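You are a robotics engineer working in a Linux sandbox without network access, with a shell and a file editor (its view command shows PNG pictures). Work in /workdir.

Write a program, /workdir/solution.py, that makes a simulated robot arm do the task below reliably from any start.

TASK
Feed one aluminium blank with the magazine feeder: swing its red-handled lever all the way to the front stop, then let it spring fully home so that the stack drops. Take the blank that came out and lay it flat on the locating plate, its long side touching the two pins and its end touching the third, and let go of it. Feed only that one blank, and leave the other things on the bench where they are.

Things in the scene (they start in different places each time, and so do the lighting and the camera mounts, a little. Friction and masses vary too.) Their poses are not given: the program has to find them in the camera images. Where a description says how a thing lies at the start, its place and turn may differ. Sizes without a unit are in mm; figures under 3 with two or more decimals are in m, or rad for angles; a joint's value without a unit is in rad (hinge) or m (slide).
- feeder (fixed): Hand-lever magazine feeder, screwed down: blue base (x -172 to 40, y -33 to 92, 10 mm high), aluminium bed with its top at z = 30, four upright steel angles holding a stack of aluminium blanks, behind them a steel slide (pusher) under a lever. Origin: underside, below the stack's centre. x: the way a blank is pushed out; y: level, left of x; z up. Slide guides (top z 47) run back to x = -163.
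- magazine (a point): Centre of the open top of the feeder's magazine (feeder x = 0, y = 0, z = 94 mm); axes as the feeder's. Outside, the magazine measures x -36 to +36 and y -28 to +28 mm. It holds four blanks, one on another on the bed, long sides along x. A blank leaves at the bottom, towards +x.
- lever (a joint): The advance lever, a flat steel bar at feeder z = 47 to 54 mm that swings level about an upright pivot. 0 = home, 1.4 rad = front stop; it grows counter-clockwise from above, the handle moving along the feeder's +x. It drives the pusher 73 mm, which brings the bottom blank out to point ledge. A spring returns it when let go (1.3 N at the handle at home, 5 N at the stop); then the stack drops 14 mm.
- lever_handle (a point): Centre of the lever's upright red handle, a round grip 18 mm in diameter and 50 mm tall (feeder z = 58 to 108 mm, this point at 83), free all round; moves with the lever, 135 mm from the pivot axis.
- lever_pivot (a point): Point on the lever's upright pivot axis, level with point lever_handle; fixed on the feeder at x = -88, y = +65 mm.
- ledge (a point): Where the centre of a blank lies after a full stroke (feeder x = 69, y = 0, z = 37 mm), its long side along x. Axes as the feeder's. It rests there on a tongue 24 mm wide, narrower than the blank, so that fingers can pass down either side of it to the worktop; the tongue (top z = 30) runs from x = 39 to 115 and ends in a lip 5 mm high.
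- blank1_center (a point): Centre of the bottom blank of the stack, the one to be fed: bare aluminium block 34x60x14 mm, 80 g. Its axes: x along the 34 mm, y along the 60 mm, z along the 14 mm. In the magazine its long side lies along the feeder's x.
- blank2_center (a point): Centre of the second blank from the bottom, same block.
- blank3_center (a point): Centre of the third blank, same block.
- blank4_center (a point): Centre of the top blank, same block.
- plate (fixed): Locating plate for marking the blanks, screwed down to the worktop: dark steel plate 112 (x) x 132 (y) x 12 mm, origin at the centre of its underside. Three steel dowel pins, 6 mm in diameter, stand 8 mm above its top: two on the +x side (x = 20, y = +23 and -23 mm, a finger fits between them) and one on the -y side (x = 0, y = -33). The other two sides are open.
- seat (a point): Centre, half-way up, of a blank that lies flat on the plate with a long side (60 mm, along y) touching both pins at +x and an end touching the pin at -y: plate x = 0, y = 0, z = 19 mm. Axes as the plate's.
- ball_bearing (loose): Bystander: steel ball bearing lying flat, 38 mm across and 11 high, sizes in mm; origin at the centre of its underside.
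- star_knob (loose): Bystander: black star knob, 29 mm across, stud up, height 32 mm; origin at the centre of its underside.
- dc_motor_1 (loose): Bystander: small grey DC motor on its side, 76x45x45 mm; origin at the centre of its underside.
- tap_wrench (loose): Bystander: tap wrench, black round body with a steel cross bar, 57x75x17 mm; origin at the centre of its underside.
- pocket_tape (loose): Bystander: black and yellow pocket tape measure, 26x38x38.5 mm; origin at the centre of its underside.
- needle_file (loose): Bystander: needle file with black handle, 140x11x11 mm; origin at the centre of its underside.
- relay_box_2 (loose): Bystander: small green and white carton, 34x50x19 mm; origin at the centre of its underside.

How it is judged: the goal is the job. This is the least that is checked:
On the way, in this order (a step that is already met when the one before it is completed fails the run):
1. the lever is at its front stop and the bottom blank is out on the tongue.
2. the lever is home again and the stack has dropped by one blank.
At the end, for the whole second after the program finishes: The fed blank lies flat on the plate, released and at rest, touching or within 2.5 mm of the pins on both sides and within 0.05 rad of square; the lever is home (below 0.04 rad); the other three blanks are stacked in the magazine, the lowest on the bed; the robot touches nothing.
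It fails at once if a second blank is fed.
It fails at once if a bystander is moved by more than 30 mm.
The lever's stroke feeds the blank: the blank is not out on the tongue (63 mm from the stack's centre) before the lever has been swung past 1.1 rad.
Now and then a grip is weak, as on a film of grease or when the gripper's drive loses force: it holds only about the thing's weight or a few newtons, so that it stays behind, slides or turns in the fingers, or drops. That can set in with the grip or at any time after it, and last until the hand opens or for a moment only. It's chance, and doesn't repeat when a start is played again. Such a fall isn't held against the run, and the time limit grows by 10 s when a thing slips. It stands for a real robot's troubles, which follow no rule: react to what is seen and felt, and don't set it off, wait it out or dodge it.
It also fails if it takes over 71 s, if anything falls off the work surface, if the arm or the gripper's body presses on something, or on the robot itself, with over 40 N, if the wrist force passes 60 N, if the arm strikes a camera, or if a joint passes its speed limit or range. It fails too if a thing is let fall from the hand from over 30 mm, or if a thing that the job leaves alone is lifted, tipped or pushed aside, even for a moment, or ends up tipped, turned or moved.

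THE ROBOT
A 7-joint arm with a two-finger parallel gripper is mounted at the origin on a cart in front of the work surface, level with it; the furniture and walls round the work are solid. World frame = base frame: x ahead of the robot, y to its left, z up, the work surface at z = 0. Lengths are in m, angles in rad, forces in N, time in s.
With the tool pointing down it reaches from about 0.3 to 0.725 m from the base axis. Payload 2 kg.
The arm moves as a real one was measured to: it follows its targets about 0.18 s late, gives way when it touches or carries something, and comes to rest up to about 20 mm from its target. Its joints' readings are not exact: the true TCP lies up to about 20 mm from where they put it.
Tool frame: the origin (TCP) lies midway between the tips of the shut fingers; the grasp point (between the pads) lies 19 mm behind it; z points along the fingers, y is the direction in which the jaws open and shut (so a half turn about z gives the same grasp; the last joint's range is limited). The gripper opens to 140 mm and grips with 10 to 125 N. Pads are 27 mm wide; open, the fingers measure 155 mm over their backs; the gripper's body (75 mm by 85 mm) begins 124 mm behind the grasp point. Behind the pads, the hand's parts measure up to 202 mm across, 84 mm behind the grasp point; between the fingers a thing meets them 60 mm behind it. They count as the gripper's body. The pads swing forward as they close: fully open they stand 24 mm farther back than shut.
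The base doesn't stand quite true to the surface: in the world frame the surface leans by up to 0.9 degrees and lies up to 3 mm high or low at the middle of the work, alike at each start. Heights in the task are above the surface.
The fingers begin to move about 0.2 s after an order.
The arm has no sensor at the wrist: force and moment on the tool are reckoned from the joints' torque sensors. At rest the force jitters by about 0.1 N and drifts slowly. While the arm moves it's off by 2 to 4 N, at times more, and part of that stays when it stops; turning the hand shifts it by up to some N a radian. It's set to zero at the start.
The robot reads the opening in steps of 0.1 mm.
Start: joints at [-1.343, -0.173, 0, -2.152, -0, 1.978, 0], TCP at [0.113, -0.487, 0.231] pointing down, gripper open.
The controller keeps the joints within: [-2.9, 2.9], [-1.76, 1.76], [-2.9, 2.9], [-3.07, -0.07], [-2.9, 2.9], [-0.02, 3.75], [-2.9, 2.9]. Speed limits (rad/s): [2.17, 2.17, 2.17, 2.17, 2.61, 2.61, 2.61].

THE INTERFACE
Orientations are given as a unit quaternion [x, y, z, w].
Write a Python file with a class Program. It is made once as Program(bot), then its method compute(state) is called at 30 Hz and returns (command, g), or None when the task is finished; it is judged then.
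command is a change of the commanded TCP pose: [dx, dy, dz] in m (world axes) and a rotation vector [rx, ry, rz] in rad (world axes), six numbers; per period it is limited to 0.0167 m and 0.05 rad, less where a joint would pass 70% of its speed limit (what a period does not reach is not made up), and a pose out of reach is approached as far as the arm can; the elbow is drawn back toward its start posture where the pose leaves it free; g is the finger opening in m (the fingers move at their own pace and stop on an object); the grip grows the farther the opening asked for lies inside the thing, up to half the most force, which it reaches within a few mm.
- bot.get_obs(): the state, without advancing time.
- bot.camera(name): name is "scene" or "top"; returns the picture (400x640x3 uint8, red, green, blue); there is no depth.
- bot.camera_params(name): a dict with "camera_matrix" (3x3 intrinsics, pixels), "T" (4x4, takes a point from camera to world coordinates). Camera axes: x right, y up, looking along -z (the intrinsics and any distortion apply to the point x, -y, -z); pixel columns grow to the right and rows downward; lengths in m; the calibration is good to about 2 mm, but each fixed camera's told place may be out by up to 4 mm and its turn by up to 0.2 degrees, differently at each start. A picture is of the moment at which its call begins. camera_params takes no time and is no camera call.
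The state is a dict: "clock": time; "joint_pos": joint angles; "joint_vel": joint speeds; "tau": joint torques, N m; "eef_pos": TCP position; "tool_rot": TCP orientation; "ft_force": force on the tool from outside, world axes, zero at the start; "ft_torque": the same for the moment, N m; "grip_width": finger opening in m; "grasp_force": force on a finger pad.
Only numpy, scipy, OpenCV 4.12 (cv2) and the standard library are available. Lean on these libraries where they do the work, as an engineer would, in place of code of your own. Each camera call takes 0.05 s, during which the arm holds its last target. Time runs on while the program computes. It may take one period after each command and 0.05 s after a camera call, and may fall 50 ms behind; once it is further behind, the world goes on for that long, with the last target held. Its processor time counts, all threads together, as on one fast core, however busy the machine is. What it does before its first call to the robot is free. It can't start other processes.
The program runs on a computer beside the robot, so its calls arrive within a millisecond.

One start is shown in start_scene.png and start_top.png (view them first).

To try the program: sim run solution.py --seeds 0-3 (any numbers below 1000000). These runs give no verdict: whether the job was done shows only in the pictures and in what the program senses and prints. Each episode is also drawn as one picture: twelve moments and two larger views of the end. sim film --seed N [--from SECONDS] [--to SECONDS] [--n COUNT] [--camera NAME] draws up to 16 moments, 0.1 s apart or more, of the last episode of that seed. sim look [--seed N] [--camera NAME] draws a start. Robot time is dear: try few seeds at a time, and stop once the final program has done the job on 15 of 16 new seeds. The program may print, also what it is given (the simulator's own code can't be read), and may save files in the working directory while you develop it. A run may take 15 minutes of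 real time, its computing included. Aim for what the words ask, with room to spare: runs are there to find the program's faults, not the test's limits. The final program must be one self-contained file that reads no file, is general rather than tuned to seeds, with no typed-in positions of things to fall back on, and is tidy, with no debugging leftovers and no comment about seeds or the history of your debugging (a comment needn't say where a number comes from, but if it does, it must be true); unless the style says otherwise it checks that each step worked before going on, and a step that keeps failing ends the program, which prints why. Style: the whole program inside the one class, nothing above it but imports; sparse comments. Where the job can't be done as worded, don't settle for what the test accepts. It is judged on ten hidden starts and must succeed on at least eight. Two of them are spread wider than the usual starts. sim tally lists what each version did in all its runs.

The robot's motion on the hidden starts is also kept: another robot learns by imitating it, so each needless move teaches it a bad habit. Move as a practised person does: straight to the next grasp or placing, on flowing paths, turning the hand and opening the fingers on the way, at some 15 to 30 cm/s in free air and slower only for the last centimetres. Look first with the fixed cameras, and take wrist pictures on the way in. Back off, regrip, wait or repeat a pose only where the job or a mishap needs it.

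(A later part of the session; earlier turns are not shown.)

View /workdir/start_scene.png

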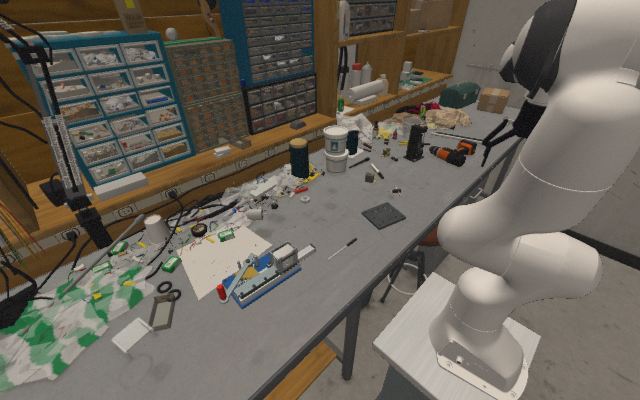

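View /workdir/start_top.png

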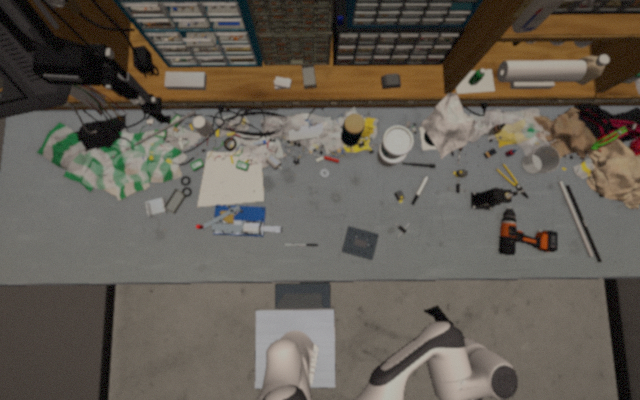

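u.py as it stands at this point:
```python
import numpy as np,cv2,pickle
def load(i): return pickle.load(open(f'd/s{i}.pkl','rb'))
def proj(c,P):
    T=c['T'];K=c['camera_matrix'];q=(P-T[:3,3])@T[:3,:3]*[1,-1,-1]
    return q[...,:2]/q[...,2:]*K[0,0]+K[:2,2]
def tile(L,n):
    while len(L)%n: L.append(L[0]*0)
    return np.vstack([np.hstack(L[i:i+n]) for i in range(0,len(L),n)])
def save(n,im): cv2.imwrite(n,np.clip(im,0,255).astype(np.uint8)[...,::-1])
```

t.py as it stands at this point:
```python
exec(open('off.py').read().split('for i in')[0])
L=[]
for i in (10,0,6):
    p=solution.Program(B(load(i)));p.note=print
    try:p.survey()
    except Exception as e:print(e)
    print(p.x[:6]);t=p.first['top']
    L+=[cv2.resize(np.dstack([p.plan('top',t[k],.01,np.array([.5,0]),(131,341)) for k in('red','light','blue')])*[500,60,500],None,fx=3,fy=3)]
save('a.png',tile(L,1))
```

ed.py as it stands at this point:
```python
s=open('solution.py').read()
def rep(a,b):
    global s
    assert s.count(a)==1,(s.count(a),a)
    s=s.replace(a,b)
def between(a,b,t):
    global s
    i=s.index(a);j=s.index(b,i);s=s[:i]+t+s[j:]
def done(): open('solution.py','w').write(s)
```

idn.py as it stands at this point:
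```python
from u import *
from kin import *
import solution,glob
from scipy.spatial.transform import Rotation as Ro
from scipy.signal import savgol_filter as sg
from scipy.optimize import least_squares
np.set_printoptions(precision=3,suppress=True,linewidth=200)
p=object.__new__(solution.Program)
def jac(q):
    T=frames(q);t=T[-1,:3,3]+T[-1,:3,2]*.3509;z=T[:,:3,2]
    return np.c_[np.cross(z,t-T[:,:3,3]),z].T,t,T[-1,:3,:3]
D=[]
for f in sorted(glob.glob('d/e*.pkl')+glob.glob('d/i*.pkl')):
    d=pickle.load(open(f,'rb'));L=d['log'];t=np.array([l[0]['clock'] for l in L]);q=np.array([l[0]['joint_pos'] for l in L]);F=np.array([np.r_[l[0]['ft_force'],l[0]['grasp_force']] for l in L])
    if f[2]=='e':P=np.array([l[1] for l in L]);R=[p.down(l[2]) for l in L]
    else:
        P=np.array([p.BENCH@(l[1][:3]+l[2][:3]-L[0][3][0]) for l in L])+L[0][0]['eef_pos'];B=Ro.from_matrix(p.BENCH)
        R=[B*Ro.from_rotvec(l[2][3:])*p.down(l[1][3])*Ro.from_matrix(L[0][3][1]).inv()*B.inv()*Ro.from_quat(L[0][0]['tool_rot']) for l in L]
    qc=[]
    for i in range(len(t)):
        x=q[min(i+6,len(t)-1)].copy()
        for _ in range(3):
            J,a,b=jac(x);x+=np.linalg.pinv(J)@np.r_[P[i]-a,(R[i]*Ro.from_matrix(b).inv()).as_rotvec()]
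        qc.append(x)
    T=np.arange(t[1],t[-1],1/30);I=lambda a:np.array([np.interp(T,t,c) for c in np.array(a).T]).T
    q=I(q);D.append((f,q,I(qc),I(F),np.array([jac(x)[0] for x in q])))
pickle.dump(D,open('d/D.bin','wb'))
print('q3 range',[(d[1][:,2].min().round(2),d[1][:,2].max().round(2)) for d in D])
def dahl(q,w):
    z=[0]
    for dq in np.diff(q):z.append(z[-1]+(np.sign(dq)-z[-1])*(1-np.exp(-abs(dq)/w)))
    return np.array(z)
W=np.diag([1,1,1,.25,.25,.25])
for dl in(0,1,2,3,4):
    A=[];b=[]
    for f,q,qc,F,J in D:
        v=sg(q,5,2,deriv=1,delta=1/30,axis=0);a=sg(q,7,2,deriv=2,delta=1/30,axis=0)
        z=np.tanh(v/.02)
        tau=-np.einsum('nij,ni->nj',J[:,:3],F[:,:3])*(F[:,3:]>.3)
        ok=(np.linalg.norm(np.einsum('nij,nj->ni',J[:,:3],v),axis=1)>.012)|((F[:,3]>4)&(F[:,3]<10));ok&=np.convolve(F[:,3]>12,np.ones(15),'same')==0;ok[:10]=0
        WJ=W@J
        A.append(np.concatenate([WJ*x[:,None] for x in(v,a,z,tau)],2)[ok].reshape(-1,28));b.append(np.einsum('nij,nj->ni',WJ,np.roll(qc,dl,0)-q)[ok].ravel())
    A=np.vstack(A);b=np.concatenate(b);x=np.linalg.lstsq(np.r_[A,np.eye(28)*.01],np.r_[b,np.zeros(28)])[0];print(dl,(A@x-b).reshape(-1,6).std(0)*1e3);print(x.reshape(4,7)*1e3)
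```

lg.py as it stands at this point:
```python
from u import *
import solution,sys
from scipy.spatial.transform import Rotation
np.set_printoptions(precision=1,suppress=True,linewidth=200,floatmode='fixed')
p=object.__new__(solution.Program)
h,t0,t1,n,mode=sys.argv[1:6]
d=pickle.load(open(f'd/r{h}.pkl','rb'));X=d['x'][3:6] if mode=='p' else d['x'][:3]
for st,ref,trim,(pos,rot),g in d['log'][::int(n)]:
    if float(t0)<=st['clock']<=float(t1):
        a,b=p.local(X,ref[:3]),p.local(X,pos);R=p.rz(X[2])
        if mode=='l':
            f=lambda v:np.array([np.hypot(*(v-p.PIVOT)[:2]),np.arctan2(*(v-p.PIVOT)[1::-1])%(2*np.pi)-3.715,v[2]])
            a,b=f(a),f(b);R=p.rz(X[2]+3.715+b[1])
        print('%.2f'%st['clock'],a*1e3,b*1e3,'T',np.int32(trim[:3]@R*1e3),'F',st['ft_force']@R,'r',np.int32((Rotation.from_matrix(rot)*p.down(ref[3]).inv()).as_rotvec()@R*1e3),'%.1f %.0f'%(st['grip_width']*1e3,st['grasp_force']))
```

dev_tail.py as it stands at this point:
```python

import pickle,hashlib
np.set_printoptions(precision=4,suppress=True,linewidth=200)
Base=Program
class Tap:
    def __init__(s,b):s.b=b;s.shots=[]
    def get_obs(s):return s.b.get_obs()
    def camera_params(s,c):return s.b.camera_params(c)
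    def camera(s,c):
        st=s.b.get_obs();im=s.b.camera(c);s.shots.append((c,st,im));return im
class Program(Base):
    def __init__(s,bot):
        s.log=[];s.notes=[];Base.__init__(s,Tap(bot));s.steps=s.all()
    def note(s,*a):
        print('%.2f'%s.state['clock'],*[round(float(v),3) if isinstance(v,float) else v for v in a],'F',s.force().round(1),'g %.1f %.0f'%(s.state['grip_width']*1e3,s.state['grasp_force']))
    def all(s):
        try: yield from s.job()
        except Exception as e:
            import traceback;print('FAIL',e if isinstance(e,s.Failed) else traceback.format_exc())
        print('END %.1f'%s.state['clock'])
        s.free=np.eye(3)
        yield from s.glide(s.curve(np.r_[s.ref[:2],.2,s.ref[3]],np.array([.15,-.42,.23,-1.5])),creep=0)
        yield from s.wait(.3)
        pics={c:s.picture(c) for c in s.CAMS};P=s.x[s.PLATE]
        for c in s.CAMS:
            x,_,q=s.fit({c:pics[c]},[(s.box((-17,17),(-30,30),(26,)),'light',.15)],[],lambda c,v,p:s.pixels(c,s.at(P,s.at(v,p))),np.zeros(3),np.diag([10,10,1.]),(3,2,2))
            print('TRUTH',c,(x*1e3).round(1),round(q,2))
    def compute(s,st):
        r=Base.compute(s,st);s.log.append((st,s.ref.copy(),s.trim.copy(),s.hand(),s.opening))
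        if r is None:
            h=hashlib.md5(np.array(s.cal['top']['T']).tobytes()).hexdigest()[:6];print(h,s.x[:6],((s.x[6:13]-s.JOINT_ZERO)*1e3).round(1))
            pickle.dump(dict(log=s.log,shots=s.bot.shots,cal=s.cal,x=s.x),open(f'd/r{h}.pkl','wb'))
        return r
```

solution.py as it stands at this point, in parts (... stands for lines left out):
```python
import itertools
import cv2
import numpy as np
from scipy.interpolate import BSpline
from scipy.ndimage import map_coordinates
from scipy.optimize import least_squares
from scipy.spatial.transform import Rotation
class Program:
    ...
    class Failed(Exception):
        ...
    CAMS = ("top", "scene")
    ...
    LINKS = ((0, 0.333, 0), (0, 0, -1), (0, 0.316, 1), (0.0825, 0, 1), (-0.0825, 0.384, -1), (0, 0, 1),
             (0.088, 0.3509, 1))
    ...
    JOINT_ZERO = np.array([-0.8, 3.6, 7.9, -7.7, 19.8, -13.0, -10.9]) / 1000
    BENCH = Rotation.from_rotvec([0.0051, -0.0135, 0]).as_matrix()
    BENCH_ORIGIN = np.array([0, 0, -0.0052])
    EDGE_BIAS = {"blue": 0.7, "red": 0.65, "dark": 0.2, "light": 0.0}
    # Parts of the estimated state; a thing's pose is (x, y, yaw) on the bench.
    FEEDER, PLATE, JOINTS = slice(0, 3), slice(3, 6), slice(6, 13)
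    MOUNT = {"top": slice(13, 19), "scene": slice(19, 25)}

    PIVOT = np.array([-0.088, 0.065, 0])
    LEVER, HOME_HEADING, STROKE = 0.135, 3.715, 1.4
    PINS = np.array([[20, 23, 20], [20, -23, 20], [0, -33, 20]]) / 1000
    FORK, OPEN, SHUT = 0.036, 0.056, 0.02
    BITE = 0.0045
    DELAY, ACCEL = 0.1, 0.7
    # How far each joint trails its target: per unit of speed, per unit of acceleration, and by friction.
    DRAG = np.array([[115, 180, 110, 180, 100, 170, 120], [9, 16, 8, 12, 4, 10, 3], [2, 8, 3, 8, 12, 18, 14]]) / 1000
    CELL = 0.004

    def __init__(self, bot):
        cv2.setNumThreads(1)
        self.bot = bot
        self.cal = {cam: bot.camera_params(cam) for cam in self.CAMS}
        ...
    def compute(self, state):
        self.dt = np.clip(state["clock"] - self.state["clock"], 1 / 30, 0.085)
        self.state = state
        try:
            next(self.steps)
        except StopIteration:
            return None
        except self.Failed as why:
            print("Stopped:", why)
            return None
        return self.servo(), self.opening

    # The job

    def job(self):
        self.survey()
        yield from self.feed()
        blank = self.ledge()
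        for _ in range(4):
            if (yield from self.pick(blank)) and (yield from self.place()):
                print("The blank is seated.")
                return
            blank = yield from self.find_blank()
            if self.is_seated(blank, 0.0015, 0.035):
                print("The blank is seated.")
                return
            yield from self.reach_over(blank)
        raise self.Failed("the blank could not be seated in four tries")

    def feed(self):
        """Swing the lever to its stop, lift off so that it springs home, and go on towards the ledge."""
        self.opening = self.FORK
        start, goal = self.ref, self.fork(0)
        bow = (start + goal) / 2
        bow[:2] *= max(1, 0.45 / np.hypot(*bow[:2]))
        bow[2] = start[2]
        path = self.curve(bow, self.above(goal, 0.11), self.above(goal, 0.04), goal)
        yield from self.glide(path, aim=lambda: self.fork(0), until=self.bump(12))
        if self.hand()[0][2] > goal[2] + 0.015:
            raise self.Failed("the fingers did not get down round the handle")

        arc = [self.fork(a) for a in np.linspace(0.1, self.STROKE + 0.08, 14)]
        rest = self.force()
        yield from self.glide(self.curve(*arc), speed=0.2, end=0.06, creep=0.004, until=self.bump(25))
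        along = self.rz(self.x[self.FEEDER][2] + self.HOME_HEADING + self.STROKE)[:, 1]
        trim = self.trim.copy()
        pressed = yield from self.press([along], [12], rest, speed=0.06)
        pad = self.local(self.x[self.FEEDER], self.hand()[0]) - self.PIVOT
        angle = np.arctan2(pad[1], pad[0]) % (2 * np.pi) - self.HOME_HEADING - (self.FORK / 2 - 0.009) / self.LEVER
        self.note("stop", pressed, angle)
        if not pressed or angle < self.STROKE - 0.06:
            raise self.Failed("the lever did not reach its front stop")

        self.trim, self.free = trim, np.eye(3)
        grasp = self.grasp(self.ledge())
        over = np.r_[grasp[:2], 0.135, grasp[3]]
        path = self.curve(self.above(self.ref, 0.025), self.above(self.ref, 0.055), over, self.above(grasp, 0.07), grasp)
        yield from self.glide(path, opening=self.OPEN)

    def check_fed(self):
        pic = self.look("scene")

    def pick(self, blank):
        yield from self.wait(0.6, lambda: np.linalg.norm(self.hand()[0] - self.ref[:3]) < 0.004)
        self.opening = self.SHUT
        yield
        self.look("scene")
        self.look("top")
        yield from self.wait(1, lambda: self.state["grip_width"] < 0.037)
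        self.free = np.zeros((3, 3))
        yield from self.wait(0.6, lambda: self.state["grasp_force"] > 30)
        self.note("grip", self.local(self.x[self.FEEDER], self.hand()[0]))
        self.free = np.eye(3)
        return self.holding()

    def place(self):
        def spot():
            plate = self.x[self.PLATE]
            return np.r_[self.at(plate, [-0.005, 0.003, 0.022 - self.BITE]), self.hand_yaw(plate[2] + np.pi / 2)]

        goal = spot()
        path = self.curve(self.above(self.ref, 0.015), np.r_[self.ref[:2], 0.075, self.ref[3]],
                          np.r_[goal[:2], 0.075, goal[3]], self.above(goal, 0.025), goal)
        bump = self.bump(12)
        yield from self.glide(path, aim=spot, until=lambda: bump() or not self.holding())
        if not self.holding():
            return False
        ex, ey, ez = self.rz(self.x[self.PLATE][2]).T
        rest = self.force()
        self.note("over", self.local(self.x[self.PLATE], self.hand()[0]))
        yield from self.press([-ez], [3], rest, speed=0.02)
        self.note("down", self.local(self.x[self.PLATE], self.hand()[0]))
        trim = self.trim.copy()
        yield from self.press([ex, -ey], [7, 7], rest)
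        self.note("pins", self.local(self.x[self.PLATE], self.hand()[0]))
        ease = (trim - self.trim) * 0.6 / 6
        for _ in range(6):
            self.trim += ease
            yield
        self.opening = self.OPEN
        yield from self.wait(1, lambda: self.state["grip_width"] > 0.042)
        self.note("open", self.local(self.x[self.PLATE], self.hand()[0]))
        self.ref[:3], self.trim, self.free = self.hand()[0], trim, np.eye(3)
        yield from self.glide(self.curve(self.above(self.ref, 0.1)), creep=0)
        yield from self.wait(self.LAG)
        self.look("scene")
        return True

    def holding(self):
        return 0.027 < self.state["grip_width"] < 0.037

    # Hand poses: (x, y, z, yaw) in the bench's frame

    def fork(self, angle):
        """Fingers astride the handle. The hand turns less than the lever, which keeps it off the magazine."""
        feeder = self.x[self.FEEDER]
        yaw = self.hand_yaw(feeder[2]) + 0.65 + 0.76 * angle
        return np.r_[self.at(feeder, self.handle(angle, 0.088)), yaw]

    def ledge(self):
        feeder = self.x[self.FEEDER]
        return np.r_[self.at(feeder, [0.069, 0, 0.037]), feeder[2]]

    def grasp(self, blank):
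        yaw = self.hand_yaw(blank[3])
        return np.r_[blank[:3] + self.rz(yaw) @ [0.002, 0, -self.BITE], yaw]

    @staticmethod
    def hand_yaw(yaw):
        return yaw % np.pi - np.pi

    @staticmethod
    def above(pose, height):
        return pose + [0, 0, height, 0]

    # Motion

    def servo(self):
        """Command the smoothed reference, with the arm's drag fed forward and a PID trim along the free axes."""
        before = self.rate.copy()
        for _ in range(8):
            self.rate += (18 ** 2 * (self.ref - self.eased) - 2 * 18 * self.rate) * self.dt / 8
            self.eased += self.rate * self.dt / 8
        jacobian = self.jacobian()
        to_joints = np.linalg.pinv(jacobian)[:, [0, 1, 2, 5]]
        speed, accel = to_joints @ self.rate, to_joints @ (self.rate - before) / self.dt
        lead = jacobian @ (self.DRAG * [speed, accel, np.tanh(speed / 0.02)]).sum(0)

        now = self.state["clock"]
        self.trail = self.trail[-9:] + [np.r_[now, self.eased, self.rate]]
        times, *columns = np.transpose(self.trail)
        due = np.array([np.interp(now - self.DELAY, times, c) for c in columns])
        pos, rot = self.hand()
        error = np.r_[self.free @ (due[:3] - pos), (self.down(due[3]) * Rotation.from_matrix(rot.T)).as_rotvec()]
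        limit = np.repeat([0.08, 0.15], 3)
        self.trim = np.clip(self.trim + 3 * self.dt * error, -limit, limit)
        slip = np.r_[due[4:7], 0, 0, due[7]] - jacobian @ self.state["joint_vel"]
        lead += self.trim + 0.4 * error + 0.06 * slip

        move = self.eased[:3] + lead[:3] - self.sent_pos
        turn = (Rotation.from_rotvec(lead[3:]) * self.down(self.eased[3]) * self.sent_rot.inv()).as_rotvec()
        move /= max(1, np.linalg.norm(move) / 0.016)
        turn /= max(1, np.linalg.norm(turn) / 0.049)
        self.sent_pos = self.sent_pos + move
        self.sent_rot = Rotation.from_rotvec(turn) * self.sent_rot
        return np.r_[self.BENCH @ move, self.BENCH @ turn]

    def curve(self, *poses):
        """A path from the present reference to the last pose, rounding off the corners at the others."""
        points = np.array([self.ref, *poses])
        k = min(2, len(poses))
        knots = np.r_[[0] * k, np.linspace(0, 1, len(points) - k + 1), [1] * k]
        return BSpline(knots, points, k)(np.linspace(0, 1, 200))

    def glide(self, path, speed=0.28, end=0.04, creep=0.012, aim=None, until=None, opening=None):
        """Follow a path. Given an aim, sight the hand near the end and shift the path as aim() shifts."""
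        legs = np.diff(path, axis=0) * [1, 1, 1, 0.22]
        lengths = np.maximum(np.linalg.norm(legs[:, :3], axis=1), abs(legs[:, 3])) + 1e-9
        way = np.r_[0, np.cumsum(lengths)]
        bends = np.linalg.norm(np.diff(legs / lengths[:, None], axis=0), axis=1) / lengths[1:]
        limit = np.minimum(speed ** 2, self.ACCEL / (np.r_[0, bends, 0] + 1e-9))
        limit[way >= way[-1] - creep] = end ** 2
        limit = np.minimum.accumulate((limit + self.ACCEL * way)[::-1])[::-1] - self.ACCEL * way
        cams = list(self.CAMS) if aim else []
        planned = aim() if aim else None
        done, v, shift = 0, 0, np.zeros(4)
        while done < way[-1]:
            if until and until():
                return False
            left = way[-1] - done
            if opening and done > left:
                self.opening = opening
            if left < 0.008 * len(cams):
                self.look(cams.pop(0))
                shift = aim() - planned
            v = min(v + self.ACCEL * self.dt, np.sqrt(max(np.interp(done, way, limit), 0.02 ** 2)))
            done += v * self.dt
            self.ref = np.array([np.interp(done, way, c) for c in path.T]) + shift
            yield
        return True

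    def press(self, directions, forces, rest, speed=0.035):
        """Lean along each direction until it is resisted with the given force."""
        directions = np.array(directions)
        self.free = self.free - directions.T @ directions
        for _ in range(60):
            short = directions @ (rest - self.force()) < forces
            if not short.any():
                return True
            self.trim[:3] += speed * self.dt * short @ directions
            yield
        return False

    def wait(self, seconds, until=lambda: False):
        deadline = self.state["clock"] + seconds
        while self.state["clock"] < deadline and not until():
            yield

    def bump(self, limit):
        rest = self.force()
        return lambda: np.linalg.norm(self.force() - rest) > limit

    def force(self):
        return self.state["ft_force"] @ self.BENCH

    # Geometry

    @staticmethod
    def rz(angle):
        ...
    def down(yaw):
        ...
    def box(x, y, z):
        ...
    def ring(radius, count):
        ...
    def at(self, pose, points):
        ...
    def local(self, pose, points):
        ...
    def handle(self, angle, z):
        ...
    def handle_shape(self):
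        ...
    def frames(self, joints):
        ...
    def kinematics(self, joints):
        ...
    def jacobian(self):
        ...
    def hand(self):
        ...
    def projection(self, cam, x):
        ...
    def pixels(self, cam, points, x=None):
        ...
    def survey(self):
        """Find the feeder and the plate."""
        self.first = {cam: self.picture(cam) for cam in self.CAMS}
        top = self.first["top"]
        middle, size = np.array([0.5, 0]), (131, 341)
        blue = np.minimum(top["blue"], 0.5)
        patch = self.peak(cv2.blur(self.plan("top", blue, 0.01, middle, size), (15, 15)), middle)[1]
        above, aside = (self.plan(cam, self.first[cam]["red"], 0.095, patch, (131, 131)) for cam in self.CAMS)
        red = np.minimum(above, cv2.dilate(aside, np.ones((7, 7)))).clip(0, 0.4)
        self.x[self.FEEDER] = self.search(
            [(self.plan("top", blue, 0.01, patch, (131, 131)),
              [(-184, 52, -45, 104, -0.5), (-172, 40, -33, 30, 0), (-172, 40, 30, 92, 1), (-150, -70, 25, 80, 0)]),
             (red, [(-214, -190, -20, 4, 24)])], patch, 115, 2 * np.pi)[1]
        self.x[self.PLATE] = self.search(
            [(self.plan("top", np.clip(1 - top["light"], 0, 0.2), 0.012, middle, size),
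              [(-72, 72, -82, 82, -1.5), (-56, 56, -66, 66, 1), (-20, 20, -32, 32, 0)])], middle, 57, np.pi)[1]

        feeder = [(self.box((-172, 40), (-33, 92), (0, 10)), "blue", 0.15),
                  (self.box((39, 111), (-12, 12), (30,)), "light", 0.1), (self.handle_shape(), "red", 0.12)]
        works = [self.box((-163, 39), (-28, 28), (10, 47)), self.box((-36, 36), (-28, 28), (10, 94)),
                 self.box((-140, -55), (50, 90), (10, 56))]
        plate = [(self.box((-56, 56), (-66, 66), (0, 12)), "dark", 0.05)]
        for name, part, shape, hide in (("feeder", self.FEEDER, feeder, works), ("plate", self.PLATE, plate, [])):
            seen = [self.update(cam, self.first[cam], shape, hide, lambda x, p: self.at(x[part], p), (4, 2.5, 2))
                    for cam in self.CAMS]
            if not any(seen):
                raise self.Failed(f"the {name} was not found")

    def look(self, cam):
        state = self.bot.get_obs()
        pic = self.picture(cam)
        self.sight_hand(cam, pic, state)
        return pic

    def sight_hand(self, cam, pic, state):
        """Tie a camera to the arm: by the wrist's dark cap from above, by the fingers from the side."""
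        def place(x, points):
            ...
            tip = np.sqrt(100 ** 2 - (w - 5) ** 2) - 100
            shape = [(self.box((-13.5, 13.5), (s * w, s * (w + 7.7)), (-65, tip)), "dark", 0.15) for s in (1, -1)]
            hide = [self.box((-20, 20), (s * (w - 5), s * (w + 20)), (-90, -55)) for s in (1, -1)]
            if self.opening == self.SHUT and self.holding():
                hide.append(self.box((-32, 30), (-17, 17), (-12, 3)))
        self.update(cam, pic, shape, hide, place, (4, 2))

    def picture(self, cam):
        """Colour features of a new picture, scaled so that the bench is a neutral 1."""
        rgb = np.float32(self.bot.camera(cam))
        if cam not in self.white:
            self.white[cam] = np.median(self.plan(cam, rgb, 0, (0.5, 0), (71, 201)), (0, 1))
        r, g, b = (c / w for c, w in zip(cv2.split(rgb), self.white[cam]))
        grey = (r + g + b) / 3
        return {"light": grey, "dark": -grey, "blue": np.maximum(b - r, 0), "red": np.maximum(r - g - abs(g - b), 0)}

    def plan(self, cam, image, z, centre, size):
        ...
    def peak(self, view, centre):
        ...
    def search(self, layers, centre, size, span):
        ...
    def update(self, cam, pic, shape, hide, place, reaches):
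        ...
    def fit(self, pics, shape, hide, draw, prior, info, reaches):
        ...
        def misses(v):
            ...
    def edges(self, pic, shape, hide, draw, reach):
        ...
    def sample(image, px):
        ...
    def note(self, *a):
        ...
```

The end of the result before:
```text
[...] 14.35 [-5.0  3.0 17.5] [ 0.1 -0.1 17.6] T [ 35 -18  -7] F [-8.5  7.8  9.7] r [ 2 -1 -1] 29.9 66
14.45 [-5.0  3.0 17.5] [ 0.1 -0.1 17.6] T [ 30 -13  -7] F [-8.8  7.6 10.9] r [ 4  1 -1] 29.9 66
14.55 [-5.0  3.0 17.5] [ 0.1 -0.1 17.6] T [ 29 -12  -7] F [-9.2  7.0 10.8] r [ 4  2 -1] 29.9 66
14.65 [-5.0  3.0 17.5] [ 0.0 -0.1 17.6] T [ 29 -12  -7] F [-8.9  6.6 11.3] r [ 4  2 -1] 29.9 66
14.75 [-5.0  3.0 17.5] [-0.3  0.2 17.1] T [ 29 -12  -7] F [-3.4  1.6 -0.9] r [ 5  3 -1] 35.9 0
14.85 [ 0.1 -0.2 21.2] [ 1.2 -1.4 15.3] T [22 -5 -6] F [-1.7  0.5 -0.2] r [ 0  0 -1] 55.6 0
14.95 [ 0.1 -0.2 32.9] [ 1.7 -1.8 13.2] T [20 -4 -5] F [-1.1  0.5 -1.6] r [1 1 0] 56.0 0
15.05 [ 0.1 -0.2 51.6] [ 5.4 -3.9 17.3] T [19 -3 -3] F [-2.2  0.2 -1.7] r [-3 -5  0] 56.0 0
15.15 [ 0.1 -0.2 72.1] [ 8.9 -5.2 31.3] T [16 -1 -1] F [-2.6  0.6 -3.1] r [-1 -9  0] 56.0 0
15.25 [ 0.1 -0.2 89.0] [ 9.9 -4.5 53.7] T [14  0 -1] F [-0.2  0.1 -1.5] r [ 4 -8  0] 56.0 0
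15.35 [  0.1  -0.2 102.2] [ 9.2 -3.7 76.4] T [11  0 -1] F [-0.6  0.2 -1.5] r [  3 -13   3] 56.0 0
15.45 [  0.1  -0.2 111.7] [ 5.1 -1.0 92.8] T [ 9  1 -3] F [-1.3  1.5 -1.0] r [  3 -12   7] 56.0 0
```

```bash
cd /workdir; cp d/r8ccf31.pkl d/i2.pkl; cp d/r699124.pkl d/i3.pkl; sed -i '/^W=np.diag/,$d' idn.py; cat >> idn.py <<'E'
from scipy.ndimage import gaussian_filter1d as gf
W=np.diag([1,1,1,.25,.25,.25])
for dl in(2,3,4):
    A=[];b=[]
    for f,q,qc,F,J in D:
        v=sg(q,5,2,deriv=1,delta=1/30,axis=0);a=sg(q,7,2,deriv=2,delta=1/30,axis=0)
        z=np.tanh(v/.01)
        ok=(np.linalg.norm(np.einsum('nij,nj->ni',J[:,:3],v),axis=1)>.012);ok&=np.convolve(F[:,3]>.3,np.ones(9),'same')==0;ok[:10]=0
        WJ=W@J
        X=np.concatenate([WJ*x[:,None] for x in(v,a,z)]+[np.einsum('nij,nj->ni',WJ,np.roll(qc,dl,0)-q)[...,None]],2)
        o=ok[:,None,None]*1.;X=(X-gf(X*o,20,axis=0)/(gf(o,20,axis=0)+1e-9))[ok].reshape(-1,22);A.append(X[:,:21]);b.append(X[:,21])
    A=np.vstack(A);b=np.concatenate(b);x=np.linalg.lstsq(A,b)[0];print(dl,(A@x-b).reshape(-1,6).std(0)*1e3);print(x.reshape(3,7)*1e3)
E
python3 idn.py
cat > t.py <<'E'
from u import *
import solution
p=object.__new__(solution.Program);L=[]
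for h in('8ccf31','699124'):
    d=pickle.load(open(f'd/r{h}.pkl','rb'));p.cal=d['cal'];p.x=d['x'];S=[s for s in d['shots'] if s[0]=='scene']
    for k,pt in((0,p.at(p.x[:3],[0,0,.06])),(2,p.at(p.x[:3],[0,0,.06])),(3,p.at(p.x[3:6],[0,0,.03])),(4,p.at(p.x[3:6],[0,0,.03]))):
        L.append(cv2.resize(cv2.getRectSubPix(S[k][2],(61,61),tuple(np.round(p.pixels('scene',pt)))),None,fx=8,fy=8,interpolation=cv2.INTER_NEAREST)*1.2)
save('a.png',tile(L,4))
E
python3 t.py
```

View /workdir/a.png

```text
q3 range [(np.float64(-0.26), np.float64(0.52)), (np.float64(-0.2), np.float64(0.59)), (np.float64(-0.14), np.float64(0.51)), (np.float64(-0.44), np.float64(0.65)), (np.float64(-0.51), np.float64(0.73)), (np.float64(-0.4), np.float64(0.66)), (np.float64(-0.34), np.float64(0.72))]
2 [2.287 1.765 2.284 1.201 1.396 1.121]
[[132.969 155.983 113.945 156.903  99.955 170.919 140.973]
 [ 12.343  13.147  10.42   12.217   6.057  11.782   8.03 ]
 [ -0.494   1.933   2.582   1.19    8.828   2.9     6.473]]
3 [2.218 1.629 2.177 1.168 1.318 1.047]
[[103.408 132.53   83.804 132.48   74.63  147.355 109.956]
 [  8.454  10.36    7.347   9.091   4.526   9.11    4.099]
 [ -0.041   1.749   2.792   1.171   8.664   3.015   5.78 ]]
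4 [2.206 1.569 2.108 1.153 1.263 1.004]
[[ 72.412 107.075  53.701 106.047  48.216 122.305  77.854]
 [  5.257   8.063   4.942   6.521   3.512   6.877   1.086]
 [  0.356   1.553   2.841   1.135   8.338   3.051   5.29 ]]
```

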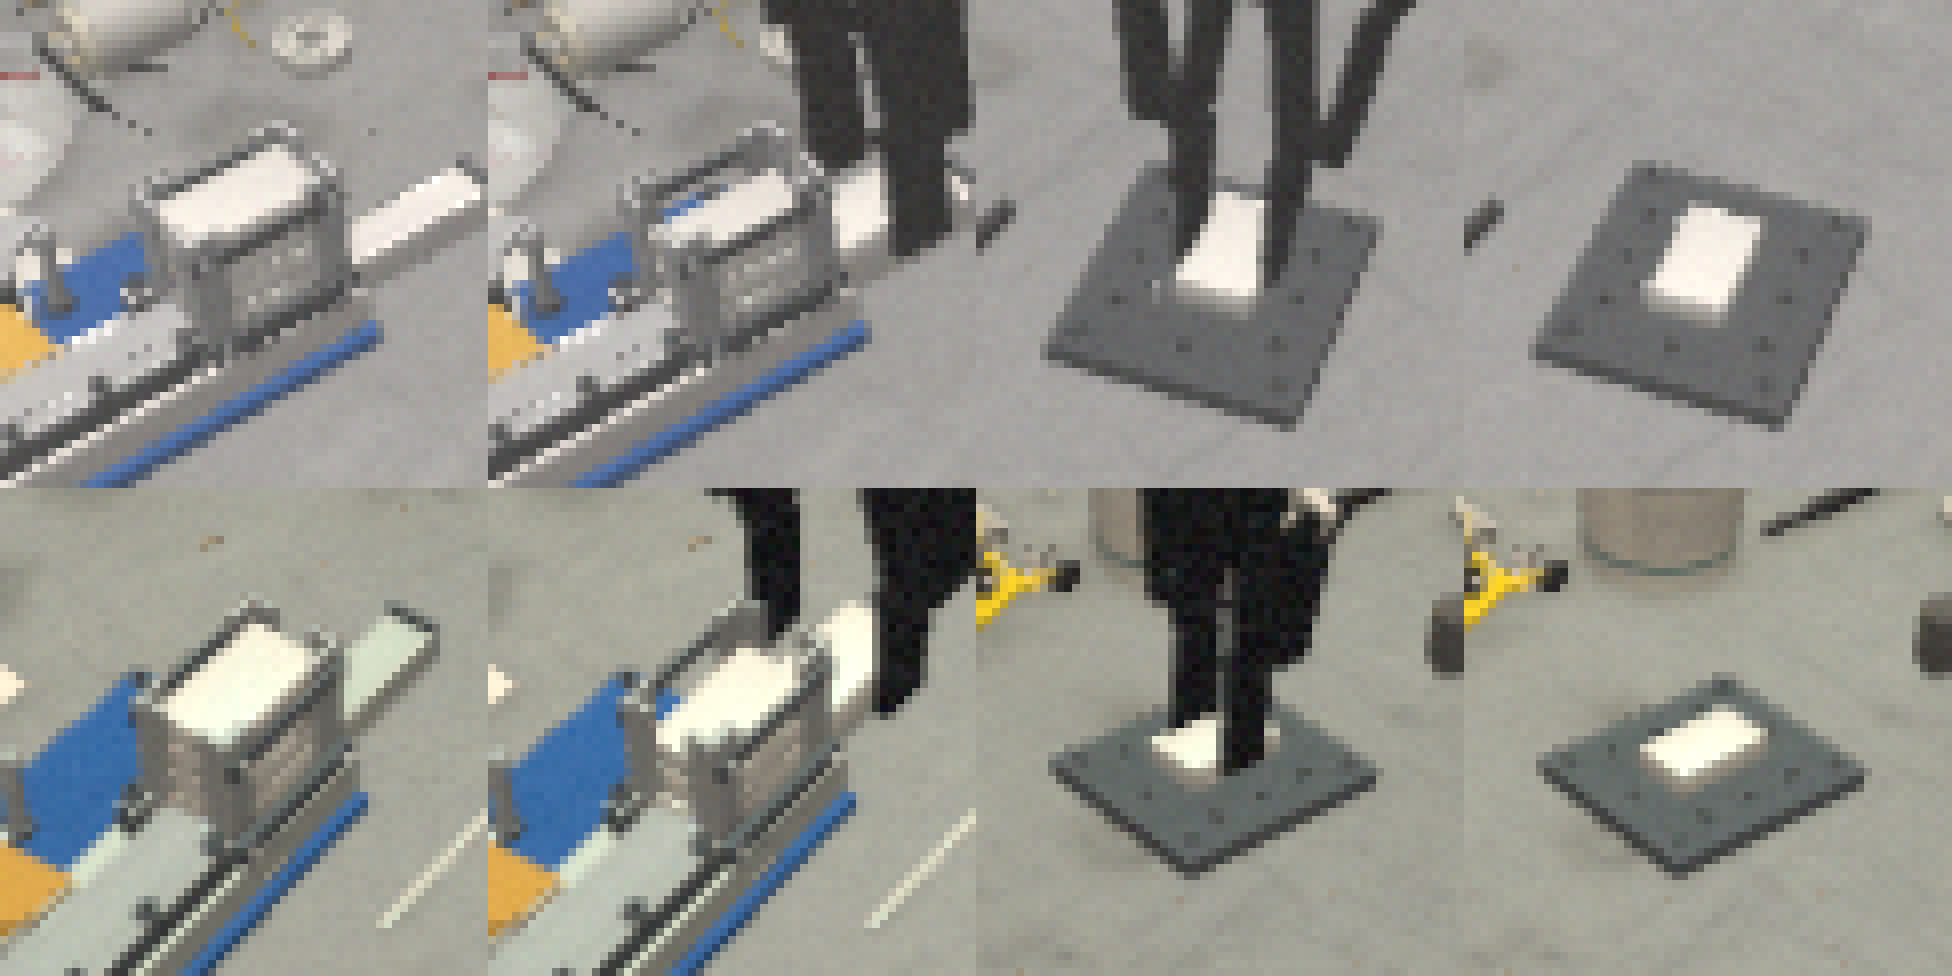

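```bash
cd /workdir; python3 - <<'E'
from ed import *
rep("[[115, 180, 110, 180, 100, 170, 120], [9, 16, 8, 12, 4, 10, 3], [2, 8, 3, 8, 12, 18, 14]]","[[105, 145, 95, 145, 85, 150, 112], [9, 12, 7, 10, 4, 9, 4], [2, 7, 3, 7, 12, 19, 12]]")
rep("[0.08, 0.15]","[0.1, 0.15]")
rep("FORK, OPEN, SHUT = 0.036, 0.056, 0.02\n    BITE = 0.0045","FORK, OPEN, WIDE, SHUT = 0.036, 0.056, 0.075, 0.02")
rep("np.diff(legs / lengths[:, None], axis=0), axis=1)","np.diff(legs / lengths[:, None], axis=0) * [1, 1, 1, 0.4], axis=1)")
between('''    def job(self):''','''    @staticmethod
    def above''','''    def job(self):
        self.survey()
        yield from self.feed()
        blank, slack = self.ledge(), 0.006
        for tries_left in (3, 2, 1, 0):
            if (yield from self.grip(slack)) and (yield from self.place(blank)):
                return
            blank, slack = (yield from self.find_blank()), 0.002
            if self.is_seated(blank, 0.035):
                return
            if tries_left:
                print("The blank is not seated; taking it again.")
                grasp = self.grasp(blank)
                self.opening = self.OPEN
                path = self.curve(self.level(grasp, 0.17), self.level(grasp, 0.1), grasp)
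                yield from self.glide(path, creep=0.025, until=self.bump(12))
        raise self.Failed("the blank could not be seated in four tries")

    def feed(self):
        """Work the lever until the stack has dropped, ending with the fingers either side of the fed blank."""
        for _ in range(3):
            at_stop = yield from self.stroke()
            grasp = self.grasp(self.ledge())
            lift = [self.level(self.ref, 0.113), self.level(self.ref, 0.143)]
            if not at_stop:
                print("The lever's front stop was not felt.")
                yield from self.glide(self.curve(self.level(self.ref, 0.2)), creep=0)
                yield from self.wait(0.7)
                if not (yield from self.stack_dropped()):
                    continue
                lift = []
            path = self.curve(*lift, self.level(grasp, 0.135), self.level(grasp, 0.085), grasp)
            yield from self.glide(path, opening=self.OPEN, until=self.bump(30))
            if not (yield from self.stack_dropped()):
                raise self.Failed("the stack did not drop after a full stroke")
            return
        raise self.Failed("the lever could not be swung to its stop in three tries")

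    def stroke(self):
        """Straddle the handle and push it round to the stop; lifting the hand then lets it spring home."""
        self.opening = self.FORK
        goal = self.fork(0)
        bow = self.level((self.ref + goal) / 2, self.ref[2])
        bow[:2] *= max(1, 0.45 / np.hypot(*bow[:2]))
        path = self.curve(bow, self.level(goal, 0.2), self.level(goal, 0.11), goal)
        if not (yield from self.glide(path, aim=lambda: self.fork(0), until=self.bump(18))):
            return False
        rest = self.force()
        behind = (self.FORK / 2 - 0.009) / self.LEVER
        arc = [self.fork(a) for a in np.linspace(0.1, self.STROKE + behind + 0.015, 14)]
        yield from self.glide(self.curve(*arc), speed=0.2, end=0.06, creep=0.004, until=self.bump(30))
        feeder, trim = self.x[self.FEEDER], self.trim.copy()
        along = self.rz(feeder[2] + self.HOME_HEADING + self.STROKE)[:, 1]
        for effort in (11, 22):
            yield from self.press([along], effort, rest, speed=0.06, travel=0.03)
            x, y, _ = self.local(feeder, self.hand()[0]) - self.PIVOT
            short = self.STROKE - (np.arctan2(y, x) % (2 * np.pi) - self.HOME_HEADING - behind)
            self.note("stop", short)
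            if short < 0.02:
                break
        self.trim, self.free = trim, np.eye(3)
        return abs(short) < 0.06

    def stack_dropped(self):
        """Wait for the lever to be home; then, has the top blank's bright face left its place?"""
        for _ in range(6):
            pic = self.look("scene")
            feeder = self.x[self.FEEDER]

            def draw(cam, angle, points):
                return self.pixels(cam, self.at(feeder, (points - self.PIVOT) @ self.rz(angle[0]).T + self.PIVOT))

            angle, _, share = self.fit({"scene": pic}, [(self.handle_shape(), "red", 0.12)], [], draw,
                                       np.zeros(1), np.eye(1), (3, 2))
            self.note("home", angle, share)
            if share > 0.35 and angle[0] < 0.04:
                face = self.pixels("scene", self.at(feeder, self.box(range(-26, 27, 4), range(-14, 15, 4), (86,))))
                before, after = (self.sample(p["light"], face) for p in (self.first["scene"], pic))
                self.note("drop", np.mean(after < 0.8 * before))
                return np.mean(after < 0.8 * before) > 0.12
            yield from self.wait(0.4)
        raise self.Failed("the lever did not spring home")

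    def grip(self, slack):
        yield from self.wait(0.8, lambda: np.linalg.norm(self.hand()[0] - self.ref[:3]) < slack)
        for again in (True, False):
            self.opening = self.SHUT
            yield from self.wait(1, lambda: self.state["grasp_force"] > 30 or self.state["grip_width"] < 0.025)
            self.note("grip", self.hand()[0] - self.ref[:3])
            if not (again and self.holding() and self.state["grasp_force"] < 20):
                break
            print("The grip is weak; gripping again.")
            self.opening = self.OPEN
            yield from self.wait(1, lambda: self.state["grip_width"] > 0.05)
        return self.holding()

    def place(self, blank):
        """Land the blank short of the pins, slide it against them and let go. True if it is seen seated."""
        height = 0.019 + self.hand()[0][2] - blank[2]
        flat = yield from self.land([-0.007, 0.004, height], 0.075)
        if not self.holding():
            return False
        felt = False
        if flat:
            ex, ey, _ = self.rz(self.x[self.PLATE][2]).T
            trim = self.trim.copy()
            felt = yield from self.press([ex, -ey], 6, self.force(), speed=0.035, travel=0.014)
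            self.note("pins", felt, self.local(self.x[self.PLATE], self.hand()[0]))
            self.trim = (self.trim + 2 * trim) / 3
        else:
            print("The blank has shifted in the fingers; setting it down clear of the pins.")
            yield from self.land([-0.024, 0.014, height], self.hand()[0][2] + 0.02)
        yield from self.release()
        yield from self.glide(self.curve(self.level(self.ref, 0.1)), creep=0)
        yield from self.wait(0.2)
        plate = self.x[self.PLATE]
        seat = np.r_[plate[:2], 0.019, plate[2] + np.pi / 2]
        blank, share = self.fit_blank({"scene": self.picture("scene")}, seat, 0.0001)
        return felt and share > 0.6 and self.is_seated(blank, 0.08)

    def land(self, point, carry):
        """Carry the blank to a point of the plate and lower it to touch. True if it touches at the height due."""
        def spot():
            plate = self.x[self.PLATE]
            return self.pose(self.at(plate, point) + [0, 0, 0.001], plate[2] + np.pi / 2)

        self.free = np.eye(3)
        goal, bump = spot(), self.bump(18)
        clear = (self.ref[2] + carry) / 2
        path = self.curve(self.level(self.ref, clear), self.level(self.ref, carry), self.level(goal, carry),
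                          self.level(goal, goal[2] + 0.012), goal)
        yield from self.glide(path, aim=spot, until=lambda: bump() or not self.holding())
        if not self.holding():
            return False
        rest = self.force()
        for effort in (3, 8):
            yield from self.press([[0, 0, -1]], effort, rest, speed=0.02, travel=0.03)
            self.note("down", point[2], self.local(self.x[self.PLATE], self.hand()[0]))
            if self.hand()[0][2] < point[2] + 0.003:
                return True
        return False

    def release(self):
        self.opening = self.WIDE
        yield from self.wait(1, lambda: self.state["grip_width"] > 0.04)
        self.ref[:3], self.free = self.hand()[0], np.eye(3)

    def holding(self):
        return 0.026 < self.state["grip_width"] < 0.036

    def find_blank(self):
        """Take the arm out of both cameras' way and find the blank by what has changed since the start."""
        yield from self.release()
        near = self.ref[:2]
        aside = self.rz(np.arctan2(near[1], near[0]) - 0.5) @ [0.36, 0, 0.2]
        yield from self.glide(self.curve(self.level(self.ref, 0.11), self.level(self.ref, 0.18),
                                         np.r_[aside, self.ref[3]]), creep=0)
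        yield from self.wait(0.2)
        pics = {cam: self.picture(cam) for cam in self.CAMS}
        change = {cam: (pics[cam]["light"] - self.first[cam]["light"]).clip(0, 0.25) for cam in self.CAMS}
        guesses = [self.ledge()]
        for z in (0.007, 0.019, 0.037):
            view = np.minimum(*(self.plan(cam, change[cam], z + 0.007, near, (111, 111)) for cam in self.CAMS))
            score, (x, y, yaw) = self.search([(view, [(-42, 42, -29, 29, -0.5), (-30, 30, -17, 17, 1)])], near, 29, np.pi)
            if score > 0.04:
                guesses.append(np.array([x, y, z, yaw]))
        blank, share = max((self.fit_blank(pics, guess, 0.003) for guess in guesses), key=lambda f: f[1])
        self.note("found", blank, share, len(guesses), self.fit_blank(pics, guesses[0], 0.003))
        if share < 0.5:
            raise self.Failed("the blank was lost and is not seen lying flat")
        return blank

    def is_seated(self, blank, most_turn):
        plate = self.x[self.PLATE]
        off = self.local(plate, blank[:3]) - [0, 0, 0.019]
        turn = (blank[3] - plate[2]) % np.pi - np.pi / 2
        self.note("seat", off, turn)
        return np.all(abs(off) < [0.002, 0.002, 0.003]) and abs(turn) < most_turn

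    # Poses of the hand and the blank: (x, y, z, yaw) in the bench's frame

    def fork(self, angle):
        """Fingers astride the handle. The hand turns less than the lever, which keeps it off the magazine."""
        feeder = self.x[self.FEEDER]
        yaw = self.pose(self.at(feeder, self.PIVOT), feeder[2] + 0.65)[3] + 0.76 * angle
        return np.r_[self.at(feeder, self.handle(angle, 0.088)), yaw]

    def ledge(self):
        feeder = self.x[self.FEEDER]
        return np.r_[self.at(feeder, [0.069, 0, 0.037]), feeder[2]]

    def grasp(self, blank):
        """Across the blank's width, with the fingers beside the plate's pins or else above them."""
        yaw = self.pose(blank[:3], blank[3])[3]
        pins = self.at(self.x[self.PLATE], self.PINS)
        for shift in (0.002, 0, 0.004, -0.002):
            tip = blank[:3] + self.rz(yaw) @ [shift, 0, -0.0035]
            along, across, _ = abs((pins - tip) @ self.rz(yaw)).T
            if not np.any((along < 0.0185) & (across < 0.042)):
                return np.r_[tip, yaw]
        return np.r_[blank[:2], max(tip[2], 0.0205), yaw]

    @staticmethod
    def pose(point, yaw):
        """Of the two hand turns that give the same grasp, the one that suits the last joint's range."""
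        least = np.arctan2(point[1], point[0]) - 2.55
        return np.r_[point, least + (yaw - least) % np.pi]

''')
rep('''    def above(pose, height):
        return pose + [0, 0, height, 0]''','''    def level(pose, z):
        return np.r_[pose[:2], z, pose[3]]''')
between('''    def press(''','''    def wait''','''    def press(self, directions, effort, rest, speed, travel):
        """Lean along each direction until the hand stands against that much force. False if nothing stops it."""
        directions, start = np.array(directions), self.hand()[0]
        self.free = self.free @ (np.eye(3) - directions.T @ directions)
        for _ in range(60):
            load = directions @ (rest - self.force())
            moving = directions @ self.jacobian()[:3] @ self.state["joint_vel"] > 0.008
            stopped = (load > effort) & ~moving | (load > effort + 8)
            going = ~stopped & (directions @ (self.hand()[0] - start) < travel)
            if not going.any():
                return stopped.all()
            self.trim[:3] += speed * self.dt * going @ directions
            yield
        return False

''')
rep('''            if until and until():
                return False''','''            if until and until():
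                self.ref = np.r_[self.hand()[0], self.eased[3]]
                return False''')
rep('''                raise self.Failed(f"the {name} was not found")
''','''                raise self.Failed(f"the {name} was not found")

        def gleam(turn):
            pins = self.at(self.x[self.PLATE] + [0, 0, turn], self.PINS)
            return sum(self.sample(cv2.GaussianBlur(pic["light"], (0, 0), 0.6), self.pixels(cam, pins)).sum()
                       for cam, pic in self.first.items())

        if gleam(np.pi) > gleam(0) + 0.15:
            self.x[self.PLATE] += [0, 0, np.pi]
''')
rep('''    def picture(self, cam):''','''    def fit_blank(self, pics, guess, height_slack):
        def draw(cam, pose, points):
            return self.pixels(cam, points @ self.rz(pose[3]).T + pose[:3])

        face = [(self.box((-30, 30), (-17, 17), (7,)), "light", 0.1)]
        pose, _, share = self.fit(pics, face, [], draw, guess, np.diag([20, 20, 1 / height_slack, 2]), (3, 2, 1.5))
        return pose, share

    def picture(self, cam):''')
rep('''        except StopIteration:
''','''        except StopIteration:
            print("The blank is seated.")
''')
done()
t=open('dev_tail.py').read()
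t=t.replace("    def note(s,*a):\n","    def note(s,*a):\n        if a[0]=='upd' and a[2]>.7 and a[3]<3:return\n")
open('dev_tail.py','w').write(t)
E
cat solution.py dev_tail.py > dev.py; sim run dev.py --seeds 2-7
```

```text
seed 2: ran (18.93 s, 0.23 s of it while the program computed)
  peaks (forces smoothed over 0.04 s; joint_speed as a share of its limit): {'wrist_N': 13.34, 'joint_speed': 0.5}
  printed:
    6.07 stop -0.005 F [-1.5 11.2 -4.5] g 36.0 5
    9.10 home [0.0021] 1.0 F [ 0.5 -0.2  0.5] g 56.0 0
    9.10 drop 0.438 F [ 0.5 -0.2  0.5] g 56.0 0
    9.52 grip [0.0007 0.0012 0.0021] F [ 0.9 -3.7  1. ] g 29.9 65
    12.38 down 0.018 [-0.0065  0.0032  0.0177] F [ 0.9 -1.   4. ] g 29.9 66
    13.18 pins True [ 0.0006 -0.0004  0.0178] F [-7.7  3.6  8.5] g 29.9 66
    14.35 seat [0.0003 0.0039 0.    ] 0.03 F [ 1.  -0.7 -0.8] g 74.9 0
    16.43 found [ 0.4187 -0.3324  0.019  -1.3395] 0.88 4 (array([ 0.4439, -0.054 ,  0.0337, -1.7576]), np.float64(0.4482758620689655)) F [ 1.  -0.4 -1.1] g 74.9 0
    16.43 seat [ 0.0004  0.0011 -0.    ] 0.014 F [ 1.  -0.4 -1.1] g 74.9 0
    END 16.4
    TRUTH top [ 0.4 -0.1  7.1] 0.96
    TRUTH scene [ 0.3  4.8 30.6] 0.77
    The blank is seated.
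    4e52ee [ 0.4604  0.0209 -1.7392  0.4185 -0.3336  0.2171] [ 0.2 -0.6  0.2  0.8  0.2  0.4  0. ]
seed 3: ran (19.11 s, 0.24 s of it while the program computed)
  peaks (forces smoothed over 0.04 s; joint_speed as a share of its limit): {'wrist_N': 23.34, 'joint_speed': 0.51}
  printed:
    6.44 stop 0.001 F [-6.6 11.8  1.3] g 36.0 7
    9.47 home [0.0012] 1.0 F [-1.3 -1.1 -1.7] g 56.0 0
    9.47 drop 0.438 F [-1.3 -1.1 -1.7] g 56.0 0
    9.89 grip [0.0005 0.0005 0.0026] F [ 2.5 -1.5  0.4] g 29.9 65
    13.46 down 0.018 [-0.0062  0.0049  0.012 ] F [-1.6 -0.2  6.4] g 33.1 21
    14.29 pins True [ 0.0005 -0.0063  0.012 ] F [-9.4  6.   9. ] g 33.0 26
    15.49 seat [ 0.0001 -0.0003  0.    ] -0.003 F [ 0.7 -2.2 -2.6] g 74.9 0
    END 15.5
    TRUTH top [ 0.5 -0.2 18. ] 0.96
    TRUTH scene [ 0.1 -0.3 -3.9] 1.0
    The blank is seated.
    12d5af [ 0.5244  0.0946 -1.6339  0.4925 -0.2734  0.0672] [ 0.4 -0.2  0.3  0.3 -0.   0.   0. ]
seed 4: ran (19.02 s, 0.26 s of it while the program computed)
  peaks (forces smoothed over 0.04 s; joint_speed as a share of its limit): {'wrist_N': 13.04, 'joint_speed': 0.49}
  printed:
    6.53 stop -0.006 F [-0.2 11.2  2.6] g 36.0 6
    9.56 home [0.0051] 1.0 F [1.4 0.9 1.5] g 56.0 0
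    9.56 drop 0.491 F [1.4 0.9 1.5] g 56.0 0
    9.97 grip [0.0003 0.0005 0.0028] F [5.7 0.4 1.1] g 29.8 65
    12.78 down 0.018 [-0.0066  0.005   0.0178] F [1.1 2.6 2.7] g 29.8 65
    13.61 pins True [ 0.0006 -0.0013  0.0179] F [-3.4 10.5  5.8] g 29.8 65
    14.78 seat [-0.0004 -0.0003  0.    ] 0.025 F [2.4 1.7 0.3] g 74.9 0
    END 14.8
    TRUTH top [ 0.5 -0.3  5.1] 0.96
    TRUTH scene [-0.4 -0.4 25.1] 1.0
    The blank is seated.
    c82246 [ 0.5699  0.1147 -1.741   0.6506 -0.1925 -0.2935] [-0.1  0.2 -0.1 -0.3 -0.  -0.1 -0. ]
seed 5: ran (18.61 s, 0.24 s of it while the program computed)
  peaks (forces smoothed over 0.04 s; joint_speed as a share of its limit): {'wrist_N': 14.18, 'joint_speed': 0.49}
  printed:
    6.34 stop 0.005 F [-3.1  8.1  4.2] g 36.0 5
    9.38 home [0.0003] 1.0 F [ 1.8 -1.1  2.8] g 56.0 0
    9.38 drop 0.536 F [ 1.8 -1.1  2.8] g 56.0 0
    9.79 grip [0.0005 0.0005 0.0032] F [ 5.1 -0.9  2.6] g 29.8 65
    12.59 down 0.019 [-0.0068  0.0052  0.0188] F [ 0.2 -0.9  2.7] g 29.8 65
    13.56 pins True [ 0.0001 -0.003   0.0192] F [-5.4  7.9  5.5] g 29.8 66
    14.72 seat [-0.0006 -0.0007  0.    ] -0.003 F [ 1.3 -0.7 -0.4] g 74.9 0
    END 14.7
    TRUTH top [ 0.  -0.6 -0.8] 0.96
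    TRUTH scene [-0.6 -0.7 -3.3] 1.0
    The blank is seated.
    c6cd97 [ 0.6113  0.0465 -1.6597  0.5695 -0.2774 -0.3396] [-0.1 -0.3 -0.1  0.3  0.2  0.2 -0. ]
seed 6: ran (19.75 s, 0.25 s of it while the program computed)
  peaks (forces smoothed over 0.04 s; joint_speed as a share of its limit): {'wrist_N': 15.02, 'joint_speed': 0.48}
  printed:
    4.75 upd top 0.583 1.347 [-0.0008 -0.002  -0.0002 -0.0009 -0.002  -0.    ] F [-2.8 -0.4 -0.3] g 36.0 0
    4.90 upd scene 0.645 1.754 [-0.0005 -0.0015  0.0002 -0.0005 -0.0015 -0.0001] F [-3.1  0.8 -0.4] g 36.0 0
    6.82 stop -0.004 F [-8.6 12.5  3. ] g 36.0 6
    9.85 home [0.0045] 1.0 F [-0.3 -0.4  0.2] g 56.0 0
    9.85 drop 0.357 F [-0.3 -0.4  0.2] g 56.0 0
    10.27 grip [0.0005 0.0011 0.0029] F [1.4 1.5 0.8] g 29.8 65
    13.90 down 0.018 [-0.0054  0.0035  0.0178] F [-0.9 -2.1  3. ] g 29.8 66
    14.67 pins True [-0.0001  0.001   0.018 ] F [-9.3  2.5  5.4] g 29.9 66
    15.83 seat [0.0001 0.0009 0.    ] 0.023 F [ 0.6  1.4 -1.2] g 74.9 0
    END 15.8
    TRUTH top [ 1.  -0.6  4.9] 1.0
    TRUTH scene [ 0.2  0.8 25.3] 1.0
    The blank is seated.
    79cb72 [ 0.537   0.2276 -1.7002  0.5987 -0.3359  0.3587] [ 0.7  0.1  0.8  0.3  0.4  0.3 -0. ]
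seed 7: ran (18.46 s, 0.26 s of it while the program computed)
  peaks (forces smoothed over 0.04 s; joint_speed as a share of its limit): {'wrist_N': 15.68, 'joint_speed': 0.49}
  printed:
    6.46 stop 0.002 F [-6.7 12.3  5.9] g 36.0 6
    9.49 home [-0.0008] 1.0 F [-1.4 -0.5  1.4] g 56.0 0
    9.49 drop 0.554 F [-1.4 -0.5  1.4] g 56.0 0
    9.91 grip [0.0004 0.0007 0.0031] F [ 1.1 -1.2  2.9] g 29.8 65
    12.97 down 0.019 [-0.0088  0.005   0.019 ] F [0.3 1.2 3.3] g 29.8 65
    13.81 pins True [-0.0012 -0.0016  0.0193] F [-5.4 10.  10.7] g 29.8 66
    14.97 seat [-0.0008 -0.0002  0.    ] -0.01 F [ 1.3 -3.  -0.6] g 74.9 0
    END 15.0
    TRUTH top [0.7 0.1 5.8] 0.93
    TRUTH scene [ -0.9  -0.2 -10.6] 1.0
    The blank is seated.
    88ba81 [ 0.6074  0.0654 -1.6833  0.4344 -0.2851 -0.3612] [ 0.1 -0.3 -0.   0.   0.1 -0.   0. ]
seed 2 drawn, picture: /workdir/pics/film_27_2.png
seed 3 drawn, picture: /workdir/pics/film_27_3.png
seed 4 drawn, picture: /workdir/pics/film_27_4.png
seed 5 drawn, picture: /workdir/pics/film_27_5.png
seed 6 drawn, picture: /workdir/pics/film_27_6.png
seed 7 drawn, picture: /workdir/pics/film_27_7.png
6 run
```

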